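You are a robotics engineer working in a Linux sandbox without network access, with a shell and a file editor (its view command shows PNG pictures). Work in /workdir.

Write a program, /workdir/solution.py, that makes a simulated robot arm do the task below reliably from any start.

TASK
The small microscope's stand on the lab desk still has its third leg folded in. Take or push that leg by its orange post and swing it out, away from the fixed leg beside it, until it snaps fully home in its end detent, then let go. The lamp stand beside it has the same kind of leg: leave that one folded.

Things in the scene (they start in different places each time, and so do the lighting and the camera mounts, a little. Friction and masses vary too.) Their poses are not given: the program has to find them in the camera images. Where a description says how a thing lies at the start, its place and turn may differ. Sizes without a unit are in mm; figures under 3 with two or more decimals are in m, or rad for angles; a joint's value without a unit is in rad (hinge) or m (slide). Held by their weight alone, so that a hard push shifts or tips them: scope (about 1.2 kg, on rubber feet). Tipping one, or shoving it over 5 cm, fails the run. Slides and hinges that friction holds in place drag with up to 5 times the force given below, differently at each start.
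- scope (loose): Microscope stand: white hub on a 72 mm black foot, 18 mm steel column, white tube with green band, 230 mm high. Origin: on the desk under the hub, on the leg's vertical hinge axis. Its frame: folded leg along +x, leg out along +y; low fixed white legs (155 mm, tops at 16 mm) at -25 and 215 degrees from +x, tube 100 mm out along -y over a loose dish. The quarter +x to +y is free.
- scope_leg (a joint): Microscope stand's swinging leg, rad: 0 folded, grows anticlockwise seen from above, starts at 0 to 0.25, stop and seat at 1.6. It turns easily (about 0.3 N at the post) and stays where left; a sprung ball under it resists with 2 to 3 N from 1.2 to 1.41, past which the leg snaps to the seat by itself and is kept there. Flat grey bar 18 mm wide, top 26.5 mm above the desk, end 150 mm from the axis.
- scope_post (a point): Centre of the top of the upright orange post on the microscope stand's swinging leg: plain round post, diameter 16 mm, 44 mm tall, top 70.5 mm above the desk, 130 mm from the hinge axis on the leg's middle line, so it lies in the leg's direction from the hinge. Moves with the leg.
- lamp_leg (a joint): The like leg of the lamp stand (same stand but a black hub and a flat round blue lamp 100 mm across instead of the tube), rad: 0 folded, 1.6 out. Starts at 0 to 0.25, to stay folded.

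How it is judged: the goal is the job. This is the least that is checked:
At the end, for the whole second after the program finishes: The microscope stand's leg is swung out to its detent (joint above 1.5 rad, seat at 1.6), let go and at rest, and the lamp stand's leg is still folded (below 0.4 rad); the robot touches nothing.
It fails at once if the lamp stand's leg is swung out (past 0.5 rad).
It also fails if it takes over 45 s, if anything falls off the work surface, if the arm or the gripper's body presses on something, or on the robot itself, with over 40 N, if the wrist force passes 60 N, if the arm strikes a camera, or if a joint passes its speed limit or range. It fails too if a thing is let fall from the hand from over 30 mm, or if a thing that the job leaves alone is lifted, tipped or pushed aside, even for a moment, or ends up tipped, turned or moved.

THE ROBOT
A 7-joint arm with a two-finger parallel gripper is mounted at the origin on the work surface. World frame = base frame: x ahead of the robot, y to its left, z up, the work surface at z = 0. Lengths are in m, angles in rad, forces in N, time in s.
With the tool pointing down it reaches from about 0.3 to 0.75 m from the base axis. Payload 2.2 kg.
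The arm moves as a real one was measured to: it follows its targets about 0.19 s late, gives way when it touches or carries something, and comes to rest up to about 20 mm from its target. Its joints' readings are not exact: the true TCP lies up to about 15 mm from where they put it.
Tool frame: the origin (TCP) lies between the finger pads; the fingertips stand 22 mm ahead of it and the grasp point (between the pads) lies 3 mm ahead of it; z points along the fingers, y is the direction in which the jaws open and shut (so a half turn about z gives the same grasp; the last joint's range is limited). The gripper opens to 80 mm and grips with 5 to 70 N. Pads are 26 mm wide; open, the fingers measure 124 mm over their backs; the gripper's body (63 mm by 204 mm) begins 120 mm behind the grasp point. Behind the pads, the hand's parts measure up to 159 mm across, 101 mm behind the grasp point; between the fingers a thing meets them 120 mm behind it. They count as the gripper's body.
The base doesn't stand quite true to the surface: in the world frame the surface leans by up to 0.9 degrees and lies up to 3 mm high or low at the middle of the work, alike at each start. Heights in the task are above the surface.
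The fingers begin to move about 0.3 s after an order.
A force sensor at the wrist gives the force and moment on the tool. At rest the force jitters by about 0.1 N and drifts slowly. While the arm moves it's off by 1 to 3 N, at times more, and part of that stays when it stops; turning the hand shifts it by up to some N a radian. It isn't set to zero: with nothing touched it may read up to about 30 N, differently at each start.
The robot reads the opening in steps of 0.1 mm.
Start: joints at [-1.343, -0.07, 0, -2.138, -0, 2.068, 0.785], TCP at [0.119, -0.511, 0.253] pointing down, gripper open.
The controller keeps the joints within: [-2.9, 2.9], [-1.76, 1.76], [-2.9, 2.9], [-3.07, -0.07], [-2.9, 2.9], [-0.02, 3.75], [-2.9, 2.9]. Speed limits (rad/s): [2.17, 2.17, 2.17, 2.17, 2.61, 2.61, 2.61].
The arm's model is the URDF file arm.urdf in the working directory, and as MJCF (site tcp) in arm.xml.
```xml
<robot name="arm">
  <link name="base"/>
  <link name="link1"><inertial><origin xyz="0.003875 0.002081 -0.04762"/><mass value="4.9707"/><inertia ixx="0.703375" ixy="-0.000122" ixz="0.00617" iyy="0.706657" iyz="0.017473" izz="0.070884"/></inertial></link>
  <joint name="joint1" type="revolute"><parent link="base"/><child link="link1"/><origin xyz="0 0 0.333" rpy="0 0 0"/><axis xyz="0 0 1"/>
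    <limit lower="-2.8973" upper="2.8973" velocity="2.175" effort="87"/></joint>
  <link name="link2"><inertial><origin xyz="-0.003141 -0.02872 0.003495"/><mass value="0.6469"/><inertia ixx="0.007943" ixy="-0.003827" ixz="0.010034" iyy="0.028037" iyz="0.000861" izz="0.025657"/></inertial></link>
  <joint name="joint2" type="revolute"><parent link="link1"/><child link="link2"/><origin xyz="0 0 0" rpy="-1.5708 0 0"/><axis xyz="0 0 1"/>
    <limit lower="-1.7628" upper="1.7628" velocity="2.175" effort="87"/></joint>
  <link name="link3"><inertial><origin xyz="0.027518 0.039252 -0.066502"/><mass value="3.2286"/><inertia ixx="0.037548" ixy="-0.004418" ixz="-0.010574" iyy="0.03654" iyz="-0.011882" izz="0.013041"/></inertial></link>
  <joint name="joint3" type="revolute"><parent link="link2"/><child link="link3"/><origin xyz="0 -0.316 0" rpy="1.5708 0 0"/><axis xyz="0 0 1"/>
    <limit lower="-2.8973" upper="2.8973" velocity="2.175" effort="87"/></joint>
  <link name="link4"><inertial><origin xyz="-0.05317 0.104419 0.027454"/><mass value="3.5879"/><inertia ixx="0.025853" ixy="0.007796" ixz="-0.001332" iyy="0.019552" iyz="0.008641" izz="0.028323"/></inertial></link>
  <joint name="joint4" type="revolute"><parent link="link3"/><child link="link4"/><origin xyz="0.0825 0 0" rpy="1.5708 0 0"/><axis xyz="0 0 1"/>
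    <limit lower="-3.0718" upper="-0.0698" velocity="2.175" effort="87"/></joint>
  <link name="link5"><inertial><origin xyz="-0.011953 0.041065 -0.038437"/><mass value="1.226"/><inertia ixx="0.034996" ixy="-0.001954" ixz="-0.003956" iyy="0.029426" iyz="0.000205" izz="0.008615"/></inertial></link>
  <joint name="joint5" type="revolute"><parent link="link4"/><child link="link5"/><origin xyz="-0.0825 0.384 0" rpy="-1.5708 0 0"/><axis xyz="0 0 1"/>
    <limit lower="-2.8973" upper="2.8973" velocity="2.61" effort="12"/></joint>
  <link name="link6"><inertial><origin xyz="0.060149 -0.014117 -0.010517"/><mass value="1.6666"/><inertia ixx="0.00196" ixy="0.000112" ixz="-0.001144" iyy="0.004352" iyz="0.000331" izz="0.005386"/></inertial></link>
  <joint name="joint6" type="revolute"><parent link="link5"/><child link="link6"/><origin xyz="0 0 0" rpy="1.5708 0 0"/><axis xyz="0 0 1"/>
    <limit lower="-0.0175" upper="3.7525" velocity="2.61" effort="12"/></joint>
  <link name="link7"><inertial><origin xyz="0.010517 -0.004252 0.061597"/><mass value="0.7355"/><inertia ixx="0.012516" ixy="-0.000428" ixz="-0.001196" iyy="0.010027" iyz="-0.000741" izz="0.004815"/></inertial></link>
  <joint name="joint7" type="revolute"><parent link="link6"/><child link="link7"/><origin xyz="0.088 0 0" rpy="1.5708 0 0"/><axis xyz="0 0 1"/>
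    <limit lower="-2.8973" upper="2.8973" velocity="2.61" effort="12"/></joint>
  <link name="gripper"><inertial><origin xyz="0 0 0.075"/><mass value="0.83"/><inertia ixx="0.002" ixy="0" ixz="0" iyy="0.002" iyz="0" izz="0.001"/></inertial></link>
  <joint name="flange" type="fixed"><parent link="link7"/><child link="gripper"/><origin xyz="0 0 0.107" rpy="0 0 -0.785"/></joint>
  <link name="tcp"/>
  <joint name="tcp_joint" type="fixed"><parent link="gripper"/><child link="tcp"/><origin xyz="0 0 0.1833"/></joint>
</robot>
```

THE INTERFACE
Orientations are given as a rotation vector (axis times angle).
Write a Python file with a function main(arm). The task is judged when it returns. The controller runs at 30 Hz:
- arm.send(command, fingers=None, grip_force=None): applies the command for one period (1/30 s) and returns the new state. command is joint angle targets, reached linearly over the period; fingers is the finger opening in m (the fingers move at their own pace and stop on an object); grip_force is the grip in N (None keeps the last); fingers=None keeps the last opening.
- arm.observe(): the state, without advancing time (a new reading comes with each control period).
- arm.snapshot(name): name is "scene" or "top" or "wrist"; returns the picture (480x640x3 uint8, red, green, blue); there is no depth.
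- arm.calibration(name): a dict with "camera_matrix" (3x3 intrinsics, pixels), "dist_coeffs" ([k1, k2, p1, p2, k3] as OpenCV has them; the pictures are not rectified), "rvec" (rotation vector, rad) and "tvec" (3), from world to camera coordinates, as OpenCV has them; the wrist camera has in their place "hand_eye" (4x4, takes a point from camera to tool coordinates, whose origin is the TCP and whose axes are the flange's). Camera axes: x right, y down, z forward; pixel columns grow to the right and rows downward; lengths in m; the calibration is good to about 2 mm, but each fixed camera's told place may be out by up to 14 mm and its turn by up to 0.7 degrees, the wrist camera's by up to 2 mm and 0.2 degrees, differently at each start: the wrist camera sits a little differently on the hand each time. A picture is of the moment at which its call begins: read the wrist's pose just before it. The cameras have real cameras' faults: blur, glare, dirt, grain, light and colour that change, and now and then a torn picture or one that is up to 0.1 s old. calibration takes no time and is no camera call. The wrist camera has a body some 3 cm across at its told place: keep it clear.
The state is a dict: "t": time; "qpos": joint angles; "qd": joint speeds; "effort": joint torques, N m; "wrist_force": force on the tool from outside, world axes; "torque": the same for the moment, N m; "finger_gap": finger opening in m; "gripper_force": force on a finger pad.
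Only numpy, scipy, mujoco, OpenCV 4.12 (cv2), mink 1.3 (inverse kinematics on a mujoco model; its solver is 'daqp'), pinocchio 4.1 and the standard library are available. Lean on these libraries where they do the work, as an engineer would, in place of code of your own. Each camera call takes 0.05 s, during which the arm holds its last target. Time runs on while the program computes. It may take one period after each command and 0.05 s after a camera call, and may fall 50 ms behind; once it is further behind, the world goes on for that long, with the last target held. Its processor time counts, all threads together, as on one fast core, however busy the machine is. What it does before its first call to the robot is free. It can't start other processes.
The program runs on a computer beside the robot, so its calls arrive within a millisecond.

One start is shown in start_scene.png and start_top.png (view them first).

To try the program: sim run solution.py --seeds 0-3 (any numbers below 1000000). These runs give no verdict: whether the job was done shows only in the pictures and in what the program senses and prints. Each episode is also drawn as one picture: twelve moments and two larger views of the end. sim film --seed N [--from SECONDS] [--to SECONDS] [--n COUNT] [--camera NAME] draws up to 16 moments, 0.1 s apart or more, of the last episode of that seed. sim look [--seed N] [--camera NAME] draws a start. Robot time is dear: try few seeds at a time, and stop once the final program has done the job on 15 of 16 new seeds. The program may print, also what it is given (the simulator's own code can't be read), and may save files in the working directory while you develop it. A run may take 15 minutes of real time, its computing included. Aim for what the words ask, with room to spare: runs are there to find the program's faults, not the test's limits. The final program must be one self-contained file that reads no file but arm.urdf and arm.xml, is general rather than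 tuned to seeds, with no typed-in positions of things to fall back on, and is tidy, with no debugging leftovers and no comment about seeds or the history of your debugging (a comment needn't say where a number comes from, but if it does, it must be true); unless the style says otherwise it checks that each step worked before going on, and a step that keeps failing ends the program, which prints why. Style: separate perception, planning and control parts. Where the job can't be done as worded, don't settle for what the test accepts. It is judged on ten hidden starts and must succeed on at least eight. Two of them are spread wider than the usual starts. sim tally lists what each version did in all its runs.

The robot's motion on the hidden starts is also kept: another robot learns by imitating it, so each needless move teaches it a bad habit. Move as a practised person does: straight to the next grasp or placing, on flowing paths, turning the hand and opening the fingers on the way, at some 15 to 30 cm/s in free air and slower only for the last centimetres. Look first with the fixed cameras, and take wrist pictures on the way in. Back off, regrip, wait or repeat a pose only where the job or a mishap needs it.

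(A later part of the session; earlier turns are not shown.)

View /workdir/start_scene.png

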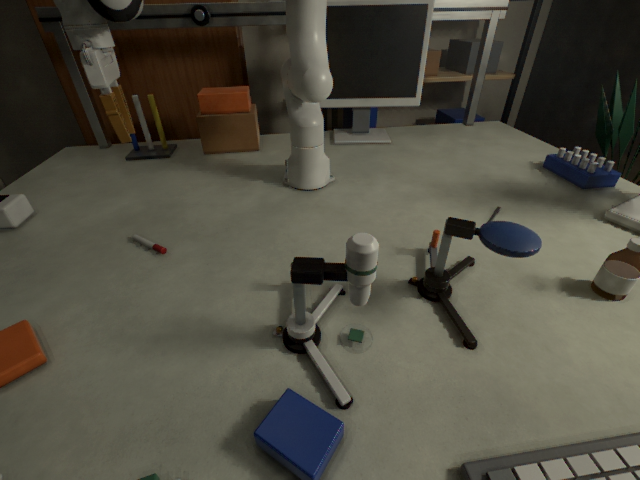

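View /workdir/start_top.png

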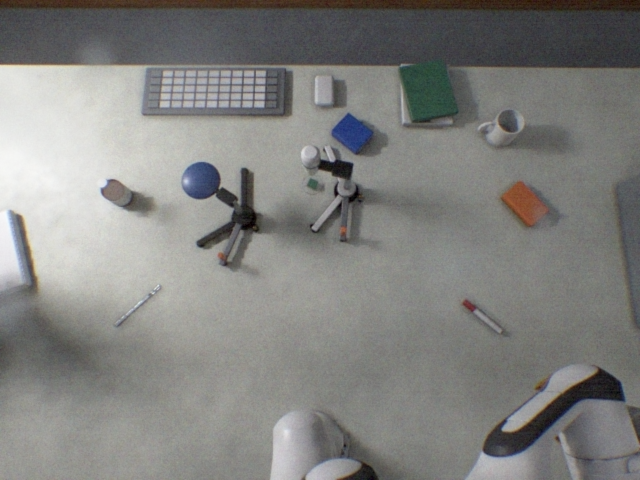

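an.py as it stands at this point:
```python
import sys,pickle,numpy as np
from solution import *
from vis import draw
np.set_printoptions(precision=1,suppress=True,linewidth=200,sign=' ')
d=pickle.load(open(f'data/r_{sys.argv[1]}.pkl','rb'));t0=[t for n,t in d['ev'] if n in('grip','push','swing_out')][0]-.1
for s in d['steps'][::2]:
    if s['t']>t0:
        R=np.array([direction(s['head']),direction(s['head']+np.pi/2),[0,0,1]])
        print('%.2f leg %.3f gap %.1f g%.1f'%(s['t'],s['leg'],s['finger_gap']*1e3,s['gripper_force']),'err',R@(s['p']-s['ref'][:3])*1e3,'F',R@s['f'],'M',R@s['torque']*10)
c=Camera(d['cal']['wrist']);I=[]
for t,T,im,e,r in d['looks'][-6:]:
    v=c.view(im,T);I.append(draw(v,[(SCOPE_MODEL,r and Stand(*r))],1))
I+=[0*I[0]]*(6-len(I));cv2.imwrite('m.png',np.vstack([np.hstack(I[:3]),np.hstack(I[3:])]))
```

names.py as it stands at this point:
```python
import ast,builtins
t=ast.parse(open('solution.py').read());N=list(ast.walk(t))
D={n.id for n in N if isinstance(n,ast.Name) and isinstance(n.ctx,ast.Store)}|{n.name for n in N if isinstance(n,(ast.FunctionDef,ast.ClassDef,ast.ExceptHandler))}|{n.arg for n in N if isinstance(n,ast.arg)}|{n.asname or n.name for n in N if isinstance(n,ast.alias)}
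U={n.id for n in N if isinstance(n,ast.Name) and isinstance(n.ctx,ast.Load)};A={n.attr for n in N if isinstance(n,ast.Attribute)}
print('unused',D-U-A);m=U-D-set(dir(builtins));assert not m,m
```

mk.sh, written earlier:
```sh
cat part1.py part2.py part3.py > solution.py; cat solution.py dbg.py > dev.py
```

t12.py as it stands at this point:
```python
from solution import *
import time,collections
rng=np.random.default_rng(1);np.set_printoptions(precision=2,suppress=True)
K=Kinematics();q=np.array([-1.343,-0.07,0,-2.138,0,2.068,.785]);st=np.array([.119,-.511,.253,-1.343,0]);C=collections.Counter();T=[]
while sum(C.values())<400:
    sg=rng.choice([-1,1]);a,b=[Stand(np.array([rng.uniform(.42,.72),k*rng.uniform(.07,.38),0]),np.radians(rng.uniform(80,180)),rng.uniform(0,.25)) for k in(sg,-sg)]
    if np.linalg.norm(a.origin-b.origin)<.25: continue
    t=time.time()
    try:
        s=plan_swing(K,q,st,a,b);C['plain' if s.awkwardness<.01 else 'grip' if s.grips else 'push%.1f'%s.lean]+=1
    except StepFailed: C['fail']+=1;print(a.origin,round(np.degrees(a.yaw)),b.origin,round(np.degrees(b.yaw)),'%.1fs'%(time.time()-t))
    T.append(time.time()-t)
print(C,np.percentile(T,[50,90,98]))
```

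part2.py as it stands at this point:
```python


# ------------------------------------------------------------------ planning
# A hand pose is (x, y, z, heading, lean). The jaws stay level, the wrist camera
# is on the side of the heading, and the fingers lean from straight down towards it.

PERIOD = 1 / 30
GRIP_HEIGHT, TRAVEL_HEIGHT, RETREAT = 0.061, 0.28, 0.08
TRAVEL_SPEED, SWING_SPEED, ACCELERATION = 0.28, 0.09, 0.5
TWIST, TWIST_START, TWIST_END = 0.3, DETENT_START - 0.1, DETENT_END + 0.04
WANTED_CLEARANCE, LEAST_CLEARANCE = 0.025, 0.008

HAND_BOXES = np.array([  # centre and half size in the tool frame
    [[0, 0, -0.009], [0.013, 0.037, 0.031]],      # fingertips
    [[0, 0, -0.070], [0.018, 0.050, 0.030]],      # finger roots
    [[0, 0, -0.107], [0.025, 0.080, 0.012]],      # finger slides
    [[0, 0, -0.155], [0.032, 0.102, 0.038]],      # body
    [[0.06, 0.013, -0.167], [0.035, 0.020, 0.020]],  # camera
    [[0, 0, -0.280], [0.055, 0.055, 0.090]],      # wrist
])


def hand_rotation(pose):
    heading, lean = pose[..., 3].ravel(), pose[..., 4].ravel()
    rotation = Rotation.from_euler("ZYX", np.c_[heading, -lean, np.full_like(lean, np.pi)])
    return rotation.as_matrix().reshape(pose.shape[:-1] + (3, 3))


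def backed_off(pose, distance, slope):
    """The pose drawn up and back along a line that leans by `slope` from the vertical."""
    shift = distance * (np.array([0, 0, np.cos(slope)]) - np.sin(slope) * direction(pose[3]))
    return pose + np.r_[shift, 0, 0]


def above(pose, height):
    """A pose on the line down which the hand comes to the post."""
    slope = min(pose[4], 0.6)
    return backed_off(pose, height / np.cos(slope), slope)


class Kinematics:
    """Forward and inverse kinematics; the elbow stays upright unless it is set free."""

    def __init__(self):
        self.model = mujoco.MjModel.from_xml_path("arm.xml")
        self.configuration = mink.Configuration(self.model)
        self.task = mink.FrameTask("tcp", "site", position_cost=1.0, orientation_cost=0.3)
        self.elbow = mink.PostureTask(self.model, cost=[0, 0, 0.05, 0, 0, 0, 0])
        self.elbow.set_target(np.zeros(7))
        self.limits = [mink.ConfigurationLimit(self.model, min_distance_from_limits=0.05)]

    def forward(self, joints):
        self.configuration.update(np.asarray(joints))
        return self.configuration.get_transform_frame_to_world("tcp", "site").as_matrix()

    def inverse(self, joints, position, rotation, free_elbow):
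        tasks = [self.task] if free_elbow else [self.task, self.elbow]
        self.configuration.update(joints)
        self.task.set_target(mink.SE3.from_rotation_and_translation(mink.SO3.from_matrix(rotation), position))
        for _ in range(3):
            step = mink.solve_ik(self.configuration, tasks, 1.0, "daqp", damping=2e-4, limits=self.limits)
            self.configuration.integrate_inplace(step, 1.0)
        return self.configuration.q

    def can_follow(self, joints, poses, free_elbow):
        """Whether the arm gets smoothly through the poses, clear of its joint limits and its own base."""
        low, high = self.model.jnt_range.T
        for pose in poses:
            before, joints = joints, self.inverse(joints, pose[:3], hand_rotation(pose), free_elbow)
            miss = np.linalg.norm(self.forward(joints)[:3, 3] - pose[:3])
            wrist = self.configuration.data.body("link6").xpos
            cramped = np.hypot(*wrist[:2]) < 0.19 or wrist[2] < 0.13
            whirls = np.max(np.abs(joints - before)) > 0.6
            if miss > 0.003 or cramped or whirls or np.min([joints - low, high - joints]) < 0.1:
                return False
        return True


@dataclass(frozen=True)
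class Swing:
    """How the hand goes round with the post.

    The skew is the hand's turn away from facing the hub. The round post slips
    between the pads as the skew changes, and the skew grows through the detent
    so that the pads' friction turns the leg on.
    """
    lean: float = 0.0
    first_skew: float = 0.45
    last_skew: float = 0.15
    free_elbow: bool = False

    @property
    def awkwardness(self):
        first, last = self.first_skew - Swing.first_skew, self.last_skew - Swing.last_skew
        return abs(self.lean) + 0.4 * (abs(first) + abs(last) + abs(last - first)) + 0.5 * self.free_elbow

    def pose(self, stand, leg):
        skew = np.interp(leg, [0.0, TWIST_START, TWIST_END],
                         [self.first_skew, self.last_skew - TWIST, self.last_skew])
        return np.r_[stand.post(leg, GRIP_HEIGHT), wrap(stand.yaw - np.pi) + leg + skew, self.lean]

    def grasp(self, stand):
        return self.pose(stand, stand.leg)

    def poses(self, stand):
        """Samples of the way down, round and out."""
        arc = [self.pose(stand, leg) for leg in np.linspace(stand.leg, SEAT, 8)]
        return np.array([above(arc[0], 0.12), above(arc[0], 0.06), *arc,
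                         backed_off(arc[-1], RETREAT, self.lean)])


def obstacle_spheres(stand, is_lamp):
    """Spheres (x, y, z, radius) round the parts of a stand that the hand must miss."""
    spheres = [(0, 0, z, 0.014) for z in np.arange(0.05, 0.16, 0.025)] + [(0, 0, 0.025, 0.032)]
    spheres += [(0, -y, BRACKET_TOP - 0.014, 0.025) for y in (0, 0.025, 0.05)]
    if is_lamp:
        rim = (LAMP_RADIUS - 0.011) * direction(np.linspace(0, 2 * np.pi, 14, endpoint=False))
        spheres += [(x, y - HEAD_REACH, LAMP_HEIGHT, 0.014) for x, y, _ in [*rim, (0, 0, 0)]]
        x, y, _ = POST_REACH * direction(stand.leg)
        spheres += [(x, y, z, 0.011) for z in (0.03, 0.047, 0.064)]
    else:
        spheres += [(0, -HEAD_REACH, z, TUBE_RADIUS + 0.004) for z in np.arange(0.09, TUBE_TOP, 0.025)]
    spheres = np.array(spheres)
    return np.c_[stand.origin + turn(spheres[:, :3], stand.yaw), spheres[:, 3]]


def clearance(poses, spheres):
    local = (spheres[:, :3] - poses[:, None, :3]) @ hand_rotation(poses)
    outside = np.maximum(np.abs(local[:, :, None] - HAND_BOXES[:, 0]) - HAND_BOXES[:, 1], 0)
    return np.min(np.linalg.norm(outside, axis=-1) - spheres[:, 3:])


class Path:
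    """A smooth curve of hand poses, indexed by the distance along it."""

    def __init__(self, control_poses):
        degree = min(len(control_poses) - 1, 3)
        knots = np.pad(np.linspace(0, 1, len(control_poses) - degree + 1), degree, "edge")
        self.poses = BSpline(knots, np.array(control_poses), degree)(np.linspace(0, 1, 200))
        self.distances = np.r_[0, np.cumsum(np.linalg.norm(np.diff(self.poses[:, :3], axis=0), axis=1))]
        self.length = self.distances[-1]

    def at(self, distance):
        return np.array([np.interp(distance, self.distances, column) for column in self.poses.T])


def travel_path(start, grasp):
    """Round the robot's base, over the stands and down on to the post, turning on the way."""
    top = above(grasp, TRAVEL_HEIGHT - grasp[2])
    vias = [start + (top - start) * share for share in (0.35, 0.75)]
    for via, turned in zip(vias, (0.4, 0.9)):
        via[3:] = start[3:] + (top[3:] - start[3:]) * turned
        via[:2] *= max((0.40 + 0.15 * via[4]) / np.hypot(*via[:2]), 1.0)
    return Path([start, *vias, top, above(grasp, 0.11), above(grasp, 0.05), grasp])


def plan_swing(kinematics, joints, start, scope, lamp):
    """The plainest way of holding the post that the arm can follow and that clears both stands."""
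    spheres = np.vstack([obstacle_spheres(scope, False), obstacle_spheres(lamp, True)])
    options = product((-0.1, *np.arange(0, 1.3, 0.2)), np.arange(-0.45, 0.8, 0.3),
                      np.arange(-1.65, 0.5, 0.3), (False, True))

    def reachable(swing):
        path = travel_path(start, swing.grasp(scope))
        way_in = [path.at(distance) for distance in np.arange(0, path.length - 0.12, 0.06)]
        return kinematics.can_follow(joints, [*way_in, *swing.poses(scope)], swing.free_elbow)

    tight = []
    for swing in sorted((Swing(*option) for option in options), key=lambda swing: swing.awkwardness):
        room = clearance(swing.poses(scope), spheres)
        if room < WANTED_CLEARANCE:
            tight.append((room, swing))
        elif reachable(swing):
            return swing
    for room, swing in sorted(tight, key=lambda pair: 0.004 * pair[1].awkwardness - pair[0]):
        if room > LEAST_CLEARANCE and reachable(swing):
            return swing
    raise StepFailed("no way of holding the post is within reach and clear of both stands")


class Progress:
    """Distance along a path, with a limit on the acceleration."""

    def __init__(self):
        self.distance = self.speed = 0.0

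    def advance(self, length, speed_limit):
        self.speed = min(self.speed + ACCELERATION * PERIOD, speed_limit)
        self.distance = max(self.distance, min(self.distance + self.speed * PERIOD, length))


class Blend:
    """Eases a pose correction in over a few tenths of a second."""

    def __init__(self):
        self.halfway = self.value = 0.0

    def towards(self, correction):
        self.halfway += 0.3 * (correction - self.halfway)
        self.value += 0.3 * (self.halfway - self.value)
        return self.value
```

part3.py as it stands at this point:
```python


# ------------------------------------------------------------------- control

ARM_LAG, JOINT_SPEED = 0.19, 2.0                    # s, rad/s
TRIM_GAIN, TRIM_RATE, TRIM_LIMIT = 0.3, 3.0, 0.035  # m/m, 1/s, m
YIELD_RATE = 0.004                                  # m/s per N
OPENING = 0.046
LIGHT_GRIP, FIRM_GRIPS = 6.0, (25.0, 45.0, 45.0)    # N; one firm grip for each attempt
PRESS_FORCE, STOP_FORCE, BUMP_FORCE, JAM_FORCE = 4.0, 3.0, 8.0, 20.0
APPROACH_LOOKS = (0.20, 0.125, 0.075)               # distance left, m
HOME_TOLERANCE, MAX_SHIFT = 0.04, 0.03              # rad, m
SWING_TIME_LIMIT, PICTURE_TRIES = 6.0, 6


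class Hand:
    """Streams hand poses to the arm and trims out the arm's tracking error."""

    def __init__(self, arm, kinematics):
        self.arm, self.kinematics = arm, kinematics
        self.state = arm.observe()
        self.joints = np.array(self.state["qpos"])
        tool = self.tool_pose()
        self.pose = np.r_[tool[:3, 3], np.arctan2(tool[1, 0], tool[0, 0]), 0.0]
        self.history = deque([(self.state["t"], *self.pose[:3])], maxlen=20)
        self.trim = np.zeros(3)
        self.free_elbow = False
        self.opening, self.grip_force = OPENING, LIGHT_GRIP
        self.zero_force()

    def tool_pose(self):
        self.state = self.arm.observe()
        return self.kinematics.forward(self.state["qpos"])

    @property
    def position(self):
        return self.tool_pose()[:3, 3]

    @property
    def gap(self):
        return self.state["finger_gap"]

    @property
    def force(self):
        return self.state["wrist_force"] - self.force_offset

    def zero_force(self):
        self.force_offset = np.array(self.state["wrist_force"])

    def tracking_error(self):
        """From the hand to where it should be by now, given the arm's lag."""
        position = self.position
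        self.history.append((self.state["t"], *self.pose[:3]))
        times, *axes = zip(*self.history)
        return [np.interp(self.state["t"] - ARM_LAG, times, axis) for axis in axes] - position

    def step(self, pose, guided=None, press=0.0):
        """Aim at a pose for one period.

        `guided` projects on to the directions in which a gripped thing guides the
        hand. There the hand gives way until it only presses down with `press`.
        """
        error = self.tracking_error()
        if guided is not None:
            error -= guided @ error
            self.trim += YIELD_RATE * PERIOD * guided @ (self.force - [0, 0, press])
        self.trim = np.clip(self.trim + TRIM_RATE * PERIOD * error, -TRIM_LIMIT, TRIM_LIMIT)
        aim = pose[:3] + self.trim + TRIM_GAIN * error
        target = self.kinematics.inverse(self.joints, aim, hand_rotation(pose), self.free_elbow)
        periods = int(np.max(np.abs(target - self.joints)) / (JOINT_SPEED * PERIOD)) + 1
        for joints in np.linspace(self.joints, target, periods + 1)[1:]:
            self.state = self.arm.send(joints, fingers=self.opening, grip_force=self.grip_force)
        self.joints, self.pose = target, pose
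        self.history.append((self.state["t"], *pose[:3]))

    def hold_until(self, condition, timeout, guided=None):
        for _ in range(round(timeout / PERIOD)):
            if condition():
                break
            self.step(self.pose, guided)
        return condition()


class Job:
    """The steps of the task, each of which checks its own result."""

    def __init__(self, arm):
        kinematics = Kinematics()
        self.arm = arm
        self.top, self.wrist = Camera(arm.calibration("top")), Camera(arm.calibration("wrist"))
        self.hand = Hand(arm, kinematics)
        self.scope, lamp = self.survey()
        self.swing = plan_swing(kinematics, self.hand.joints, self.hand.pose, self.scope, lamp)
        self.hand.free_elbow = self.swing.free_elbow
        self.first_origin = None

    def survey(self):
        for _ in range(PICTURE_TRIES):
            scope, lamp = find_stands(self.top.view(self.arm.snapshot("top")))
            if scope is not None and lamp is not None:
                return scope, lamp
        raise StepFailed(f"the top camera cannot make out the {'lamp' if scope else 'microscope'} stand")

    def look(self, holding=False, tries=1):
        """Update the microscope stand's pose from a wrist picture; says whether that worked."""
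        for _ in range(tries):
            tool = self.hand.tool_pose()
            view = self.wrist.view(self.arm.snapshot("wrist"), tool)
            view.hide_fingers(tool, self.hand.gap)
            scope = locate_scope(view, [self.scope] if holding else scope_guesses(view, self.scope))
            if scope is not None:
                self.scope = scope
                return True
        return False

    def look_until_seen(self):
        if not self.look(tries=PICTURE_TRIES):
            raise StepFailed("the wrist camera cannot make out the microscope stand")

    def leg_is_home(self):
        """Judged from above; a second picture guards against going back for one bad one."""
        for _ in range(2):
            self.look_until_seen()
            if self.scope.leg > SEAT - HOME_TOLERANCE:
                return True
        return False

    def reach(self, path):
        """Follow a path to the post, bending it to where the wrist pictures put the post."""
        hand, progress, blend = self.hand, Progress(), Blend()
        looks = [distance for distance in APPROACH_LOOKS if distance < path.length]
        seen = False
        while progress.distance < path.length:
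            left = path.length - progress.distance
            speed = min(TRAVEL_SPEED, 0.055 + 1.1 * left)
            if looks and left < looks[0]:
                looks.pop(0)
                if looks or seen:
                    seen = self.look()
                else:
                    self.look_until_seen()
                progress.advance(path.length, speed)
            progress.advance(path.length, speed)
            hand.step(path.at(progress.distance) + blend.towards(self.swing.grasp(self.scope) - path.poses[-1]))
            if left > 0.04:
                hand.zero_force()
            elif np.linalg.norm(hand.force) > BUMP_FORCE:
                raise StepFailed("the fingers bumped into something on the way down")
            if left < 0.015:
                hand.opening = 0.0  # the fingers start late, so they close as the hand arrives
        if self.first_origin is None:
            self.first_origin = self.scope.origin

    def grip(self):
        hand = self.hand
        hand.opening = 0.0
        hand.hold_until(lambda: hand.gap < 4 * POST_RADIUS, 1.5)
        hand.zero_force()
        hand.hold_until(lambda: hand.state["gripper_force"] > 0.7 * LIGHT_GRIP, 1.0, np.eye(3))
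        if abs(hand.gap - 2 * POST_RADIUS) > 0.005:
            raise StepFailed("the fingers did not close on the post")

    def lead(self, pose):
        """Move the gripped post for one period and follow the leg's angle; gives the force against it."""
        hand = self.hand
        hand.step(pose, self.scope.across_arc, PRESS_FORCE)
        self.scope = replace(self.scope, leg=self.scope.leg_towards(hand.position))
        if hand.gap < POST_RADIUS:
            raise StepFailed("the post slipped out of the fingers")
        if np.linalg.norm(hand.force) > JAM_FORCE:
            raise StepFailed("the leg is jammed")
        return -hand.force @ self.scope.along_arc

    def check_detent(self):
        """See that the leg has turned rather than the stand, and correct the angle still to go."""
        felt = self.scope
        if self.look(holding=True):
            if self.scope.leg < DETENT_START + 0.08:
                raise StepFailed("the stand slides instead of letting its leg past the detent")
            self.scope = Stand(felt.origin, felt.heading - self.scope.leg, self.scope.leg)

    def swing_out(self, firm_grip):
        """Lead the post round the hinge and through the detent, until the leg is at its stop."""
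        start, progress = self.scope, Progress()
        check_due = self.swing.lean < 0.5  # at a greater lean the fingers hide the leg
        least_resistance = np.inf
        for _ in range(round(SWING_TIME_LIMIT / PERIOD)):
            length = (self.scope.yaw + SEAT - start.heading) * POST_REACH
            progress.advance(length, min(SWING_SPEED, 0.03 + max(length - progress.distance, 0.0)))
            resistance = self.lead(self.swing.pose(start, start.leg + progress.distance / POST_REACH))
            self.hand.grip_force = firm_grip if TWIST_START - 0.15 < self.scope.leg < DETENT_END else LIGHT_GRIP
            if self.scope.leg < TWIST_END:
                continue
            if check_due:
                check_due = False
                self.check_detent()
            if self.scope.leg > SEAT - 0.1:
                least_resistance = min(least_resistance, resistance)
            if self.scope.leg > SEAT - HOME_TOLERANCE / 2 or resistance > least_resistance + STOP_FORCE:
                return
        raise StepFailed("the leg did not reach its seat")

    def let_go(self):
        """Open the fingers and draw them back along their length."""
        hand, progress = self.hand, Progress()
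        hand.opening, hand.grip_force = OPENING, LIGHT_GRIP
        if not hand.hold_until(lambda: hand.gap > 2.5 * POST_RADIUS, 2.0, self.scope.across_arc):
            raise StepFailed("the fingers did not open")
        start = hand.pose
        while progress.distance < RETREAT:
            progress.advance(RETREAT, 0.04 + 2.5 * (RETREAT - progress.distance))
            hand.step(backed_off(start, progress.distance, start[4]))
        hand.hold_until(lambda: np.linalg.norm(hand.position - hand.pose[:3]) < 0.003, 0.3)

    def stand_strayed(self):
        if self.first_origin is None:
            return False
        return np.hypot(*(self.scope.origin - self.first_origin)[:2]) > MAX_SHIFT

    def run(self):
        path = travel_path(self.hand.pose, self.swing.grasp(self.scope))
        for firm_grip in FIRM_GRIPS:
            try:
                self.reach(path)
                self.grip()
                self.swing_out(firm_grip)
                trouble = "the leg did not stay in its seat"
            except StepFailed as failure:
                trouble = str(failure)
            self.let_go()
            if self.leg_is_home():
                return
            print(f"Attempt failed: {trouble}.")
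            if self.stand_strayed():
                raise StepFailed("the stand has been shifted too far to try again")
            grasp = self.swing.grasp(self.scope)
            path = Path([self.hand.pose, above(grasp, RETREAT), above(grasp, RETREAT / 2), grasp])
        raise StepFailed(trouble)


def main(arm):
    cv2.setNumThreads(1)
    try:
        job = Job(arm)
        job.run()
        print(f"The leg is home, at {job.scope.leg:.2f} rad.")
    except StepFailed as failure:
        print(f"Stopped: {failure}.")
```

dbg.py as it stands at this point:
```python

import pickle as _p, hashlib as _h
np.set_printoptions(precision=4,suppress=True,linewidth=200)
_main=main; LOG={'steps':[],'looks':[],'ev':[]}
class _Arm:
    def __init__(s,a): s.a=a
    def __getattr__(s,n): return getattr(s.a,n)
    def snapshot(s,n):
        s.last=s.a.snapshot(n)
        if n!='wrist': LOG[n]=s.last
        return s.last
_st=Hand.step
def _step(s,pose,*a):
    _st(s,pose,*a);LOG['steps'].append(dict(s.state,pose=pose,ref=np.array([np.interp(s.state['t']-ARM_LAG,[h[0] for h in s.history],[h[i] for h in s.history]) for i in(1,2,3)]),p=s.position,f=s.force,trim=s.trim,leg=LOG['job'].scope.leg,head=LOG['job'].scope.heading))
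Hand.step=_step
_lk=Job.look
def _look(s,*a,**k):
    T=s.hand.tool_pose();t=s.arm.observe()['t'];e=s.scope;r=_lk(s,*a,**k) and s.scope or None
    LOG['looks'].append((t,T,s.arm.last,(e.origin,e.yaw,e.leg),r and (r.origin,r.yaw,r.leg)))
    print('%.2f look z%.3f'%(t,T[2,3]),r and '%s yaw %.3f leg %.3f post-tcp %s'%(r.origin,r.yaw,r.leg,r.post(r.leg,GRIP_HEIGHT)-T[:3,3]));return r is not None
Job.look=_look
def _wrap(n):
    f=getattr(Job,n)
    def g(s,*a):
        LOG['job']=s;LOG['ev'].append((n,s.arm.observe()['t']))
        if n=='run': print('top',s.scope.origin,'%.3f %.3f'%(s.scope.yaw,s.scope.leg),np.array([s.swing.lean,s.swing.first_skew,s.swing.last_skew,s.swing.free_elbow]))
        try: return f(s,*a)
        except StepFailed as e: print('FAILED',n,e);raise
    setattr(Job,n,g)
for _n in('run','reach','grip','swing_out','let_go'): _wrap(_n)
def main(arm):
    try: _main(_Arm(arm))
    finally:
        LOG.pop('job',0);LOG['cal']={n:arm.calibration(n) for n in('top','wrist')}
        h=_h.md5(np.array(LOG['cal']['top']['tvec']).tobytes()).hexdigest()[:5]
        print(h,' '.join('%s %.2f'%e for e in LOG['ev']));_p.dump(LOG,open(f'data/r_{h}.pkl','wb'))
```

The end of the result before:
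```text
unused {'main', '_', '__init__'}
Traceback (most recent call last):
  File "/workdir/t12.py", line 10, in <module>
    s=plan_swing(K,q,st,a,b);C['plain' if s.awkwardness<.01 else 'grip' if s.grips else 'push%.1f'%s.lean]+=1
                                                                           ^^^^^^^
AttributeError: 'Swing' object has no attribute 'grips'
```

```bash
cd /workdir; sed -i "s/'grip' if s.grips else 'push/'lean/" t12.py; python3 t12.py && sim run dev.py --seeds 11 && python3 an.py f0f67
```

```text
[0.63 0.09 0.  ] 171 [ 0.48 -0.18  0.  ] 138 0.2s
[0.59 0.08 0.  ] 157 [ 0.51 -0.22  0.  ] 154 0.5s
Counter({'plain': 381, 'lean0.0': 9, 'lean-0.1': 4, 'lean0.2': 3, 'fail': 2, 'lean0.6': 1}) [0.01 0.01 0.23]
seed 11: ran (11.75 s, 0.32 s of it while the program computed)
  peaks (forces smoothed over 0.04 s; joint_speed as a share of its limit): {'wrist_N': 4.86, 'joint_speed': 0.46}
  printed:
    top [ 0.6395  0.2699 -0.0002] 1.942 0.087 [0.   0.45 0.15 0.  ]
    4.17 look z0.270 [0.6683 0.2761 0.008 ] yaw 1.960 leg 0.082 post-tcp [ 0.063   0.0747 -0.2007]
    4.52 look z0.225 [0.6667 0.2747 0.0089] yaw 1.955 leg 0.071 post-tcp [ 0.0209  0.0087 -0.1556]
    4.83 look z0.164 [0.6652 0.2758 0.0069] yaw 1.950 leg 0.072 post-tcp [-0.0002  0.0002 -0.0959]
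    8.48 look z0.065 [0.6615 0.2751 0.0064] yaw 1.987 leg 1.422 post-tcp [0.0022 0.0001 0.002 ]
    10.40 look z0.147 [0.6642 0.2719 0.0091] yaw 1.968 leg 1.589 post-tcp [-0.0032  0.0003 -0.0764]
    The leg is home, at 1.59 rad.
    f0f67 run 0.37 reach 0.37 grip 5.65 swing_out 6.12 let_go 9.07
seed 11 drawn, picture: /workdir/pics/film_33_11.png
1 run
5.62 leg 0.072 gap 46.0 g0.0 err [-0.9 -1.1 -0.9] F [-0.3  0.3 -1. ] M [-0.6 -0.7  0.2]
5.68 leg 0.072 gap 46.0 g0.0 err [-1.  -0.6 -0.3] F [-0.7  0.5 -1.2] M [-0.5 -0.7  0.2]
5.75 leg 0.072 gap 46.0 g0.0 err [-1.  -0.2  0.6] F [-0.8  0.6 -0.8] M [-0.6 -0.8  0.2]
5.82 leg 0.072 gap 42.6 g0.0 err [-1.1  0.1  2. ] F [-0.8  0.5 -1. ] M [-0.5 -0.8  0.2]
5.88 leg 0.072 gap 36.8 g0.0 err [-1.1  0.2  1.7] F [-0.9  0.2 -0.8] M [-0.5 -0.8  0.1]
5.95 leg 0.072 gap 30.2 g0.0 err [-1.1  0.1  1.1] F [-0.7  0.1 -0.7] M [-0.5 -0.7  0.1]
6.02 leg 0.072 gap 23.7 g0.0 err [-1.  0.  1.] F [ 0.   0.1  0. ] M [-0.5 -0.7  0.2]
6.08 leg 0.072 gap 17.0 g0.0 err [-1.  -0.1  1. ] F [ 0.2  0.1  0.2] M [-0.6 -0.7  0.2]
6.15 leg 0.072 gap 14.7 g6.0 err [-1.  -0.1  1. ] F [-0.1  0.7  0.5] M [ 0.6 -0.1  0.3]
6.22 leg 0.072 gap 14.7 g6.0 err [-1. -0.  1.] F [-0.2  0.8  0.5] M [ 0.4 -0.3  0.1]
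6.28 leg 0.072 gap 14.7 g6.0 err [-1.  -0.   0.8] F [-0.   1.   2.1] M [ 1.5 -0.7  0.2]
6.35 leg 0.072 gap 14.7 g6.0 err [-1.  -1.1  0.4] F [-0.5  1.   4.5] M [ 1.9  0.1  0.2]
6.42 leg 0.071 gap 14.6 g6.0 err [-0.9 -4.1  0.4] F [-0.3 -0.5  4.5] M [-1.5  0.4  0.1]
6.48 leg 0.073 gap 14.5 g6.0 err [-0.6 -8.7  0.4] F [ 0.7 -1.1  4.1] M [-3.7 -1.6  0. ]
6.55 leg 0.083 gap 14.5 g6.0 err [ -0.2 -12.4   0.3] F [ 0.6 -1.5  4.7] M [-4.  -1.9  0.1]
6.62 leg 0.108 gap 14.5 g6.0 err [  0.3 -14.2   0.3] F [ 1.2 -1.6  4.5] M [-4.3 -2.7  0.2]
6.68 leg 0.147 gap 14.4 g6.0 err [  0.6 -14.4   0.2] F [ 0.8 -1.9  4.3] M [-4.8 -2.5  0.5]
6.75 leg 0.197 gap 14.4 g6.0 err [  0.7 -13.4   0.1] F [ 1.3 -2.2  4.3] M [-5.5 -3.3  0.6]
6.82 leg 0.254 gap 14.4 g6.0 err [  1.  -11.5  -0.1] F [ 1.  -2.6  3.2] M [-5.7 -1.1  0.9]
6.88 leg 0.317 gap 14.4 g6.0 err [ 1.4 -9.2 -0.4] F [-0.9 -2.   4. ] M [-5.6  1.6  0.9]
6.95 leg 0.381 gap 14.4 g6.0 err [ 1.7 -6.9 -0.5] F [-1.1 -2.1  3.3] M [-5.8  1.6  0.9]
7.02 leg 0.445 gap 14.4 g6.0 err [ 2.  -4.6 -0.7] F [-0.2 -1.5  3.1] M [-5.7  1.   0.9]
7.08 leg 0.508 gap 14.4 g6.0 err [ 2.4 -2.6 -0.8] F [-0.2 -1.9  3.2] M [-5.8  0.5  0.9]
7.15 leg 0.568 gap 14.4 g6.0 err [ 2.7 -0.8 -0.9] F [ 0.1 -2.   3.3] M [-5.7 -0.2  0.9]
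7.22 leg 0.626 gap 14.5 g6.0 err [ 3.1  0.4 -1.1] F [-0.3 -1.7  2.9] M [-5.7  0.1  0.9]
7.28 leg 0.680 gap 14.5 g6.0 err [ 3.4  1.3 -1.2] F [-0.4 -2.   3.4] M [-5.7  0.3  0.9]
7.35 leg 0.731 gap 14.5 g6.0 err [ 3.7  1.6 -1.3] F [-0.1 -1.9  2.4] M [-5.7  0.5  0.9]
7.42 leg 0.779 gap 14.4 g6.0 err [ 4.   1.7 -1.4] F [-0.1 -1.7  2.9] M [-5.7  0.5  1. ]
7.48 leg 0.824 gap 14.4 g6.0 err [ 4.3  1.5 -1.5] F [ 0.1 -1.8  3. ] M [-5.7  0.5  1. ]
7.55 leg 0.869 gap 14.4 g6.0 err [ 4.5  1.2 -1.6] F [-0.  -1.8  3.5] M [-5.7  0.6  1. ]
7.62 leg 0.912 gap 14.4 g6.0 err [ 4.8  0.8 -1.7] F [-0.1 -2.2  3.4] M [-5.8  0.6  1.1]
7.68 leg 0.955 gap 13.4 g25.0 err [ 4.9  0.3 -1.7] F [ 0.2 -2.7  3.9] M [-9.8 -1.   1.9]
7.75 leg 0.996 gap 13.4 g25.0 err [ 5.  -0.6 -1.8] F [-0.5 -2.9  3.7] M [-10.2   0.2   2.2]
7.82 leg 1.034 gap 13.4 g25.0 err [ 5.1 -1.5 -1.9] F [-0.8 -3.1  3.8] M [-9.8  1.3  1.9]
7.88 leg 1.074 gap 13.4 g25.0 err [ 5.2 -2.  -1.9] F [-0.4 -2.3  3.8] M [-7.7  1.6  1.2]
7.95 leg 1.120 gap 13.4 g25.0 err [ 5.3 -1.7 -2. ] F [-0.3 -2.6  3.6] M [-5.2  2.4  0.4]
8.02 leg 1.171 gap 13.4 g25.0 err [ 5.3 -0.4 -2.1] F [-0.6 -1.7  3.4] M [-4.2  1.9  0.2]
8.08 leg 1.225 gap 13.4 g25.0 err [ 5.3  1.  -2. ] F [-0.3 -2.9  3.5] M [-9.   0.6 -0.2]
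8.15 leg 1.273 gap 13.4 g25.0 err [ 5.5  1.5 -2.1] F [-2.3 -2.7  2.7] M [-6.3  3.  -0.2]
8.22 leg 1.312 gap 13.4 g25.0 err [ 5.6  1.5 -2.1] F [-1.7 -1.8  4.1] M [-4.   3.3 -0.5]
8.28 leg 1.346 gap 13.4 g25.0 err [ 5.7  1.4 -2.2] F [-2.2 -0.5  3.7] M [-2.1  3.4 -0.8]
8.35 leg 1.378 gap 13.4 g25.0 err [ 5.7  1.5 -2.2] F [-1.5 -0.6  3.4] M [-0.1  3.  -1. ]
8.42 leg 1.411 gap 14.4 g6.0 err [ 5.9  1.9 -2.3] F [-1.6 -1.4  2.8] M [-1.8  3.   0.6]
8.48 leg 1.440 gap 14.4 g6.0 err [ 5.9  1.6 -2.6] F [-1.7 -1.2  4.1] M [-0.6  1.1  0.5]
8.60 leg 1.449 gap 14.4 g6.0 err [ 6.   0.8 -2.5] F [-1.3 -0.3  3.7] M [ 1.2  1.5  0.3]
8.67 leg 1.468 gap 14.4 g6.0 err [ 6.   0.1 -2.5] F [-1.3 -0.4  4.4] M [ 1.7  0.7  0.1]
8.73 leg 1.485 gap 14.4 g6.0 err [ 6.   1.6 -2.6] F [-1.1 -0.6  4.2] M [ 2.2 -0.1  0.1]
8.80 leg 1.503 gap 14.4 g6.0 err [ 6.   1.  -2.6] F [-0.8 -0.   4.7] M [ 2.8 -0.9  0. ]
8.87 leg 1.522 gap 14.4 g6.0 err [ 6.   0.9 -2.6] F [-1.   0.2  4.7] M [ 3.5 -1.4  0.1]
8.93 leg 1.543 gap 14.4 g6.0 err [ 6.1  1.  -2.6] F [-0.6  0.   4.6] M [ 2.8 -1.6  0. ]
9.00 leg 1.563 gap 14.4 g6.0 err [ 6.1  0.8 -2.6] F [-1.1 -0.8  3.8] M [ 0.4 -0.9  0.1]
9.07 leg 1.577 gap 14.4 g6.0 err [ 6.2 -0.2 -2.6] F [-1.7 -2.6  3.6] M [-4.9  1.7  0. ]
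9.13 leg 1.580 gap 14.4 g6.0 err [ 6.2 -2.2 -2.6] F [-1.5 -2.2  3.2] M [-3.2  1.2 -0.1]
9.20 leg 1.580 gap 14.4 g6.0 err [ 6.2 -2.5 -2.6] F [-2.1 -2.   3.1] M [-2.8  2.5 -0.1]
9.27 leg 1.580 gap 14.4 g6.0 err [ 6.2 -2.5 -2.6] F [-2.  -2.   2.9] M [-2.5  2.4 -0.2]
9.33 leg 1.580 gap 14.4 g6.0 err [ 6.2 -2.5 -2.6] F [-2.1 -2.3  2.7] M [-2.7  2.5 -0.2]
9.40 leg 1.580 gap 15.5 g1.2 err [ 6.1 -2.4 -2.5] F [-2.1 -2.3  1.4] M [-2.6  2.2  0.6]
9.47 leg 1.580 gap 20.5 g0.0 err [ 6.4 -2.  -2.7] F [-0.9 -1.2 -0.1] M [ 0.3 -0.7  0.8]
9.53 leg 1.580 gap 26.7 g0.0 err [ 6.5 -1.  -2.8] F [-1.1 -1.2 -0.1] M [ 0.6 -0.6  0.8]
9.60 leg 1.580 gap 33.4 g0.0 err [ 6.5  0.1 -2.8] F [-1.1 -1.1  0.1] M [ 0.7 -0.5  0.7]
9.67 leg 1.580 gap 39.9 g0.0 err [ 6.3  1.  -2.8] F [-0.8 -0.8 -0.3] M [ 0.7 -1.2  0.7]
9.73 leg 1.580 gap 44.5 g0.0 err [ 5.1  1.4 -3.7] F [-0.8 -1.1 -0.6] M [ 0.7 -0.9  0.7]
9.80 leg 1.580 gap 45.6 g0.0 err [ 3.2  1.5 -5.2] F [-0.5 -0.9 -0.8] M [ 0.3 -0.9  0.8]
9.87 leg 1.580 gap 45.9 g0.0 err [ 1.4  1.6 -6.5] F [-1.1 -1.2 -0.6] M [ 0.3 -0.8  0.8]
9.93 leg 1.580 gap 46.0 g0.0 err [-0.3  1.7 -7.1] F [-0.7 -0.9 -0.5] M [ 0.7 -0.9  0.8]
10.00 leg 1.580 gap 46.0 g0.0 err [-1.8  1.7 -7.3] F [-1.5 -1.2 -0.6] M [ 0.7 -0.6  0.7]
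10.07 leg 1.580 gap 46.0 g0.0 err [-2.9  1.8 -5.5] F [-1.4 -0.7  0.6] M [ 0.6 -0.5  0.8]
10.13 leg 1.580 gap 46.0 g0.0 err [-3.3  1.8 -2.3] F [-1.9 -1.4  0.6] M [ 0.5 -0.5  0.8]
10.20 leg 1.580 gap 46.0 g0.0 err [-2.9  1.7  1.2] F [-1.1 -0.8  0.4] M [ 0.6 -0.6  0.7]
10.27 leg 1.580 gap 46.0 g0.0 err [-2.   1.7  3.8] F [-1.4 -0.5  1. ] M [ 0.6 -0.8  0.7]
10.33 leg 1.580 gap 46.0 g0.0 err [-1.   1.7  5.1] F [-0.9 -1.1  0.4] M [ 0.6 -1.1  0.7]
10.40 leg 1.580 gap 46.0 g0.0 err [-0.2  1.6  5. ] F [-0.9 -0.9  0.7] M [ 0.5 -1.1  0.7]
```

```bash
cd /workdir; python3 - <<'E'
s=open('part2.py').read()
s=s.replace("TWIST, TWIST_START, TWIST_END = 0.3, DETENT_START - 0.1, DETENT_END + 0.04","TWIST_START = DETENT_START - 0.25")
s=s.replace("    last_skew: float = 0.15\n","    last_skew: float = 0.3\n    twist: float = 0.45\n").replace("TWIST_END]","DETENT_END]").replace("- TWIST,","- self.twist,")
s=s.replace("""the skew grows through the detent
    so that""","""the skew grows by `twist` through
    the detent so that""")
s=s.replace("        return abs(self.lean) + 0.4 * (abs(first) + abs(last) + abs(last - first)) + 0.5 * self.free_elbow","        turning = abs(first) + abs(last) + abs(last - first)\n        return abs(self.lean) + 0.4 * turning + 3 * (Swing.twist - self.twist) + 0.5 * self.free_elbow")
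s=s.replace("np.arange(-1.65, 0.5, 0.3), (False","np.arange(-1.5, 0.4, 0.3), (Swing.twist, 0.15), (False")
open('part2.py','w').write(s)
s=open('part3.py').read()
s=s.replace("TWIST_START - 0.15 <","TWIST_START + 0.1 <").replace("< TWIST_END:","< DETENT_END + 0.04:").replace("(25.0, 45.0, 45.0)","(35.0, 55.0, 55.0)").replace("0.03 + max(","0.03 + 1.4 * max(")
open('part3.py','w').write(s)
E
sed -i 's/s.swing.last_skew,/s.swing.last_skew,s.swing.twist,/' dbg.py; sh mk.sh; python3 names.py && python3 t12.py && for s in 11 1 121 125; do sim run dev.py --seeds $s; done; for h in f0f67 47d07; do python3 an.py $h | awk '$3>0.9 && $5<20'; done
```

```text
unused {'main', '_', '__init__'}
[0.63 0.09 0.  ] 171 [ 0.48 -0.18  0.  ] 138 0.3s
[0.59 0.08 0.  ] 157 [ 0.51 -0.22  0.  ] 154 0.9s
Counter({'plain': 381, 'lean0.0': 7, 'lean-0.1': 4, 'lean0.2': 4, 'fail': 2, 'lean0.8': 1, 'lean0.6': 1}) [0.01 0.01 0.34]
seed 11: ran (11.65 s, 0.32 s of it while the program computed)
  peaks (forces smoothed over 0.04 s; joint_speed as a share of its limit): {'wrist_N': 4.93, 'joint_speed': 0.57}
  printed:
    top [ 0.6395  0.2699 -0.0002] 1.942 0.087 [0.   0.45 0.3  0.45 0.  ]
    4.17 look z0.270 [0.6673 0.2758 0.0072] yaw 1.960 leg 0.074 post-tcp [ 0.0629  0.0748 -0.2015]
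    4.52 look z0.225 [0.6667 0.2747 0.0085] yaw 1.954 leg 0.071 post-tcp [ 0.0211  0.0087 -0.1557]
    4.83 look z0.163 [0.6652 0.2758 0.0068] yaw 1.950 leg 0.073 post-tcp [-0.0003  0.0001 -0.0954]
    8.45 look z0.065 [0.6623 0.2746 0.0069] yaw 1.984 leg 1.423 post-tcp [0.0039 0.0011 0.0028]
    10.30 look z0.146 [0.6637 0.271  0.0066] yaw 1.970 leg 1.587 post-tcp [-0.0036 -0.0008 -0.0787]
    The leg is home, at 1.59 rad.
    f0f67 run 0.37 reach 0.37 grip 5.65 swing_out 6.12 let_go 8.97
seed 11 drawn, picture: /workdir/pics/film_34_11.png
1 run
seed 1: ran (9.72 s, 0.28 s of it while the program computed)
  peaks (forces smoothed over 0.04 s; joint_speed as a share of its limit): {'wrist_N': 8.93, 'joint_speed': 0.55}
  printed:
    top [ 0.5656 -0.1446 -0.0001] 2.434 0.198 [0.   0.45 0.3  0.45 0.  ]
    2.50 look z0.276 [ 0.5844 -0.1647  0.0004] yaw 2.445 leg 0.207 post-tcp [ 0.0659  0.0261 -0.2147]
    2.85 look z0.226 [ 0.5865 -0.1656  0.0066] yaw 2.442 leg 0.201 post-tcp [ 0.0191 -0.0131 -0.1582]
    3.17 look z0.159 [ 0.5856 -0.1644  0.005 ] yaw 2.443 leg 0.200 post-tcp [ 0.0001 -0.0019 -0.0934]
    6.58 look z0.063 [ 0.5791 -0.1667  0.0061] yaw 2.433 leg 1.449 post-tcp [-0.0024  0.0042  0.0036]
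    8.37 look z0.145 [ 0.5796 -0.1697  0.0054] yaw 2.446 leg 1.598 post-tcp [-0.0076 -0.0038 -0.0786]
    The leg is home, at 1.60 rad.
    47d07 run 0.33 reach 0.33 grip 3.98 swing_out 4.45 let_go 7.03
seed 1 drawn, picture: /workdir/pics/film_35_1.png
1 run
seed 121: ran (11.87 s, 0.72 s of it while the program computed)
  peaks (forces smoothed over 0.04 s; joint_speed as a share of its limit): {'wrist_N': 8.13, 'joint_speed': 0.59}
  printed:
    top [ 0.6638  0.1035 -0.0001] 2.446 0.106 [ 1.   -0.45 -1.5   0.15  1.  ]
    4.38 look z0.268 [0.6846 0.1207 0.0041] yaw 2.492 leg 0.091 post-tcp [ 0.0702 -0.0663 -0.2029]
    4.72 look z0.199 [0.6842 0.1227 0.0044] yaw 2.494 leg 0.087 post-tcp [ 0.0484 -0.0766 -0.1333]
    5.04 look z0.150 [0.6832 0.1235 0.0039] yaw 2.490 leg 0.092 post-tcp [ 0.0173 -0.045  -0.0847]
    10.53 look z0.109 [0.6755 0.1262 0.0022] yaw 2.487 leg 1.591 post-tcp [ 0.0542 -0.0287 -0.0453]
    The leg is home, at 1.59 rad.
    76599 run 0.78 reach 0.78 grip 5.86 swing_out 6.33 let_go 8.93
seed 121 drawn, picture: /workdir/pics/film_36_121.png
1 run
seed 125: ran (11.75 s, 0.67 s of it while the program computed)
  peaks (forces smoothed over 0.04 s; joint_speed as a share of its limit): {'wrist_N': 11.55, 'joint_speed': 0.75}
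  printed:
    top [0.5829 0.1212 0.    ] 2.177 0.197 [ 0.8  -0.45 -1.2   0.45  1.  ]
    4.42 look z0.267 [0.602  0.1259 0.0041] yaw 2.210 leg 0.188 post-tcp [ 0.0326 -0.0888 -0.2023]
    4.77 look z0.196 [0.6013 0.1269 0.0035] yaw 2.208 leg 0.190 post-tcp [ 0.0164 -0.0919 -0.131 ]
    5.08 look z0.147 [0.6002 0.1271 0.0024] yaw 2.210 leg 0.188 post-tcp [ 0.001  -0.054  -0.0839]
    10.40 look z0.120 [0.5885 0.131  0.0026] yaw 2.213 leg 1.586 post-tcp [ 0.0405 -0.0208 -0.0562]
    The leg is home, at 1.59 rad.
    2b8cd run 0.72 reach 0.72 grip 5.90 swing_out 6.37 let_go 8.80
seed 125 drawn, picture: /workdir/pics/film_37_125.png
1 run
7.62 leg 0.911 gap 14.5 g6.0 err [ 5.3  0.6 -1.7] F [-0.3 -2.1  3.3] M [-5.6  1.7  0.7]
7.68 leg 0.954 gap 14.4 g6.0 err [ 5.4  0.3 -1.8] F [-0.4 -2.   4.5] M [-5.   1.5  0.6]
7.75 leg 0.999 gap 14.4 g6.0 err [ 5.5  0.2 -1.8] F [-1.  -1.8  4.3] M [-4.3  1.6  0.4]
7.82 leg 1.045 gap 14.4 g6.0 err [ 5.5  0.4 -1.9] F [-0.9 -1.7  4.4] M [-3.5  1.8  0.2]
7.88 leg 1.094 gap 13.1 g35.0 err [ 5.6  1.1 -1.9] F [-0.4 -0.2  4. ] M [-1.4  1.7 -1.5]
7.95 leg 1.149 gap 13.1 g35.0 err [ 5.7  2.5 -2. ] F [-0.1 -0.8  3.9] M [ 0.2  1.7 -1.9]
8.02 leg 1.206 gap 13.1 g35.0 err [ 5.8  3.8 -2. ] F [-0.6 -0.5  3.8] M [-0.8  1.3 -2.3]
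8.08 leg 1.259 gap 13.0 g35.0 err [ 5.8  4.  -2. ] F [-0.7 -0.9  3.1] M [-1.7  1.4 -2.4]
8.15 leg 1.303 gap 13.0 g35.0 err [ 6.2  3.3 -2.1] F [-2.  -0.9  3.1] M [ 0.7  1.7 -2.4]
8.22 leg 1.340 gap 13.0 g35.0 err [ 6.6  2.4 -2.1] F [-1.5 -0.2  4.1] M [ 2.9  2.4 -2.4]
8.28 leg 1.375 gap 13.0 g35.0 err [ 6.9  1.7 -2.1] F [-1.7  0.8  3.8] M [ 4.1  1.9 -2.3]
8.35 leg 1.408 gap 13.0 g35.0 err [ 7.   1.4 -2.2] F [-1.   0.6  3.3] M [ 5.6  1.4 -2.2]
8.42 leg 1.438 gap 14.4 g6.0 err [ 7.1  0.6 -2.6] F [-0.8 -1.4  4. ] M [-1.   0.3  0.7]
8.53 leg 1.423 gap 14.4 g6.0 err [ 7.2 -1.6 -2.6] F [-1.1 -1.2  3.1] M [ 0.5  0.6  0.4]
8.60 leg 1.453 gap 14.4 g6.0 err [ 7.2 -2.8 -2.6] F [-0.9 -0.8  3.6] M [ 1.3  0.2  0.1]
8.67 leg 1.470 gap 14.4 g6.0 err [ 7.2 -2.2 -2.7] F [-0.8 -0.9  4.4] M [ 1.6 -1.1  0.1]
8.73 leg 1.489 gap 14.4 g6.0 err [ 7.2 -1.5 -2.7] F [-0.6 -1.1  4.1] M [ 2.1 -1.5  0.3]
8.80 leg 1.513 gap 14.4 g6.0 err [ 7.3 -1.2 -2.7] F [-0.5 -0.3  4.5] M [ 3.  -1.9  0.2]
8.87 leg 1.539 gap 14.4 g6.0 err [ 7.3 -0.5 -2.7] F [-0.8 -0.1  4.3] M [ 3.4 -2.1  0.3]
8.93 leg 1.565 gap 14.4 g6.0 err [ 7.4  0.1 -2.8] F [-0.9 -1.1  4. ] M [-0.1 -0.9  0.3]
9.00 leg 1.583 gap 14.4 g6.0 err [ 7.5 -0.9 -2.8] F [-1.5 -2.8  3.3] M [-5.1  0.3  0. ]
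9.07 leg 1.583 gap 14.4 g6.0 err [ 7.5 -1.8 -2.8] F [-1.2 -2.3  3.5] M [-2.4  0.3  0.1]
9.13 leg 1.583 gap 14.4 g6.0 err [ 7.5 -1.8 -2.8] F [-1.3 -2.   3.2] M [-1.7  0.4 -0. ]
9.20 leg 1.583 gap 14.4 g6.0 err [ 7.4 -1.8 -2.7] F [-1.4 -1.8  2.9] M [-1.3  0.2  0. ]
9.27 leg 1.583 gap 14.4 g6.0 err [ 7.4 -1.8 -2.6] F [-1.2 -1.9  2.4] M [-1.1  0.1 -0. ]
9.33 leg 1.583 gap 17.8 g0.0 err [ 7.5 -1.8 -2.7] F [-1.5 -1.5 -0.1] M [ 0.4  0.1  0.8]
5.85 leg 0.936 gap 14.2 g6.0 err [ 5.4 -2.9 -2.3] F [ 1.  -3.1  3.9] M [-5.5 -3.3  0.1]
5.92 leg 0.990 gap 14.2 g6.0 err [ 5.6 -1.8 -2.3] F [ 1.5 -3.6  3.8] M [-4.9 -3.6 -0. ]
5.98 leg 1.044 gap 14.2 g6.0 err [ 5.9 -0.7 -2.3] F [ 1.9 -2.8  3.8] M [-4.1 -2.4 -0.3]
6.05 leg 1.098 gap 13.0 g35.0 err [ 6.1  0.4 -2.2] F [ 0.7 -1.4  3.8] M [ 0.9 -3.7 -2.2]
6.12 leg 1.155 gap 13.0 g35.0 err [ 6.3  1.8 -2.2] F [-0.2 -2.3  3.3] M [ 1.7 -1.6 -2.5]
6.18 leg 1.211 gap 13.0 g35.0 err [ 6.5  2.8 -2.2] F [-0.2 -2.8  4.3] M [-0.8 -0.5 -2.9]
6.25 leg 1.260 gap 13.0 g35.0 err [ 6.6  2.4 -2.1] F [ 0.3 -3.6  4.9] M [-0.8 -3.  -3.2]
6.32 leg 1.299 gap 13.0 g35.0 err [ 6.7  1.5 -2. ] F [ 1.2 -2.8  3.3] M [ 1.6 -3.7 -3.6]
6.38 leg 1.339 gap 13.0 g35.0 err [ 6.9  1.2 -2. ] F [ 1.1 -2.8  3.2] M [ 3.1 -3.6 -3.8]
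6.45 leg 1.378 gap 13.0 g35.0 err [ 7.2  1.5 -2. ] F [ 0.5 -1.7  2.9] M [ 4.4 -2.9 -3.6]
6.52 leg 1.418 gap 14.2 g6.0 err [ 7.5  1.5 -2.2] F [ 0.3 -3.8  3.6] M [-2.2  0.4 -0.2]
6.58 leg 1.443 gap 14.2 g6.0 err [ 7.4  0.2 -2.6] F [ 2.1 -4.3  6.5] M [-1.8 -6.  -0.3]
6.70 leg 1.477 gap 14.2 g6.0 err [ 7.5 -1.1 -2.3] F [ 2.1 -3.4  4.5] M [ 0.1 -3.6 -0.5]
6.77 leg 1.497 gap 14.2 g6.0 err [ 7.6 -1.6 -2.3] F [ 1.4 -3.6  4.9] M [ 0.5 -3.9 -0.7]
6.83 leg 1.518 gap 14.2 g6.0 err [ 7.6  0.4 -2.2] F [ 0.8 -3.7  3.1] M [ 1.2 -2.8 -0.6]
6.90 leg 1.539 gap 14.2 g6.0 err [ 7.7  0.4 -2.2] F [ 0.7 -3.2  3.6] M [ 1.9 -2.5 -0.6]
6.97 leg 1.561 gap 14.2 g6.0 err [ 7.7  0.6 -2.2] F [ 0.5 -4.   4.5] M [ 0.7 -1.8 -0.5]
7.03 leg 1.579 gap 14.2 g6.0 err [ 7.8  0.  -2.4] F [ 0.3 -4.1  5.3] M [-1.2 -1.9 -0.4]
7.10 leg 1.585 gap 14.2 g6.0 err [ 7.9 -1.4 -2.5] F [ 0.4 -5.3  6. ] M [-4.  -1.8 -0.5]
7.17 leg 1.585 gap 14.2 g6.0 err [ 7.9 -1.4 -2.3] F [ 0.1 -5.1  4.4] M [-2.9 -1.  -0.6]
7.23 leg 1.585 gap 14.2 g6.0 err [ 7.9 -1.4 -2.2] F [ 0.  -4.7  3.2] M [-1.8 -0.5 -0.6]
7.30 leg 1.585 gap 14.2 g6.0 err [ 7.9 -1.3 -2.1] F [ 0.1 -4.8  2.8] M [-1.9 -0.5 -0.7]
7.37 leg 1.585 gap 15.5 g1.2 err [ 7.9 -1.3 -2.1] F [-0.1 -4.6  2. ] M [-1.3 -0.2 -0.3]
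```

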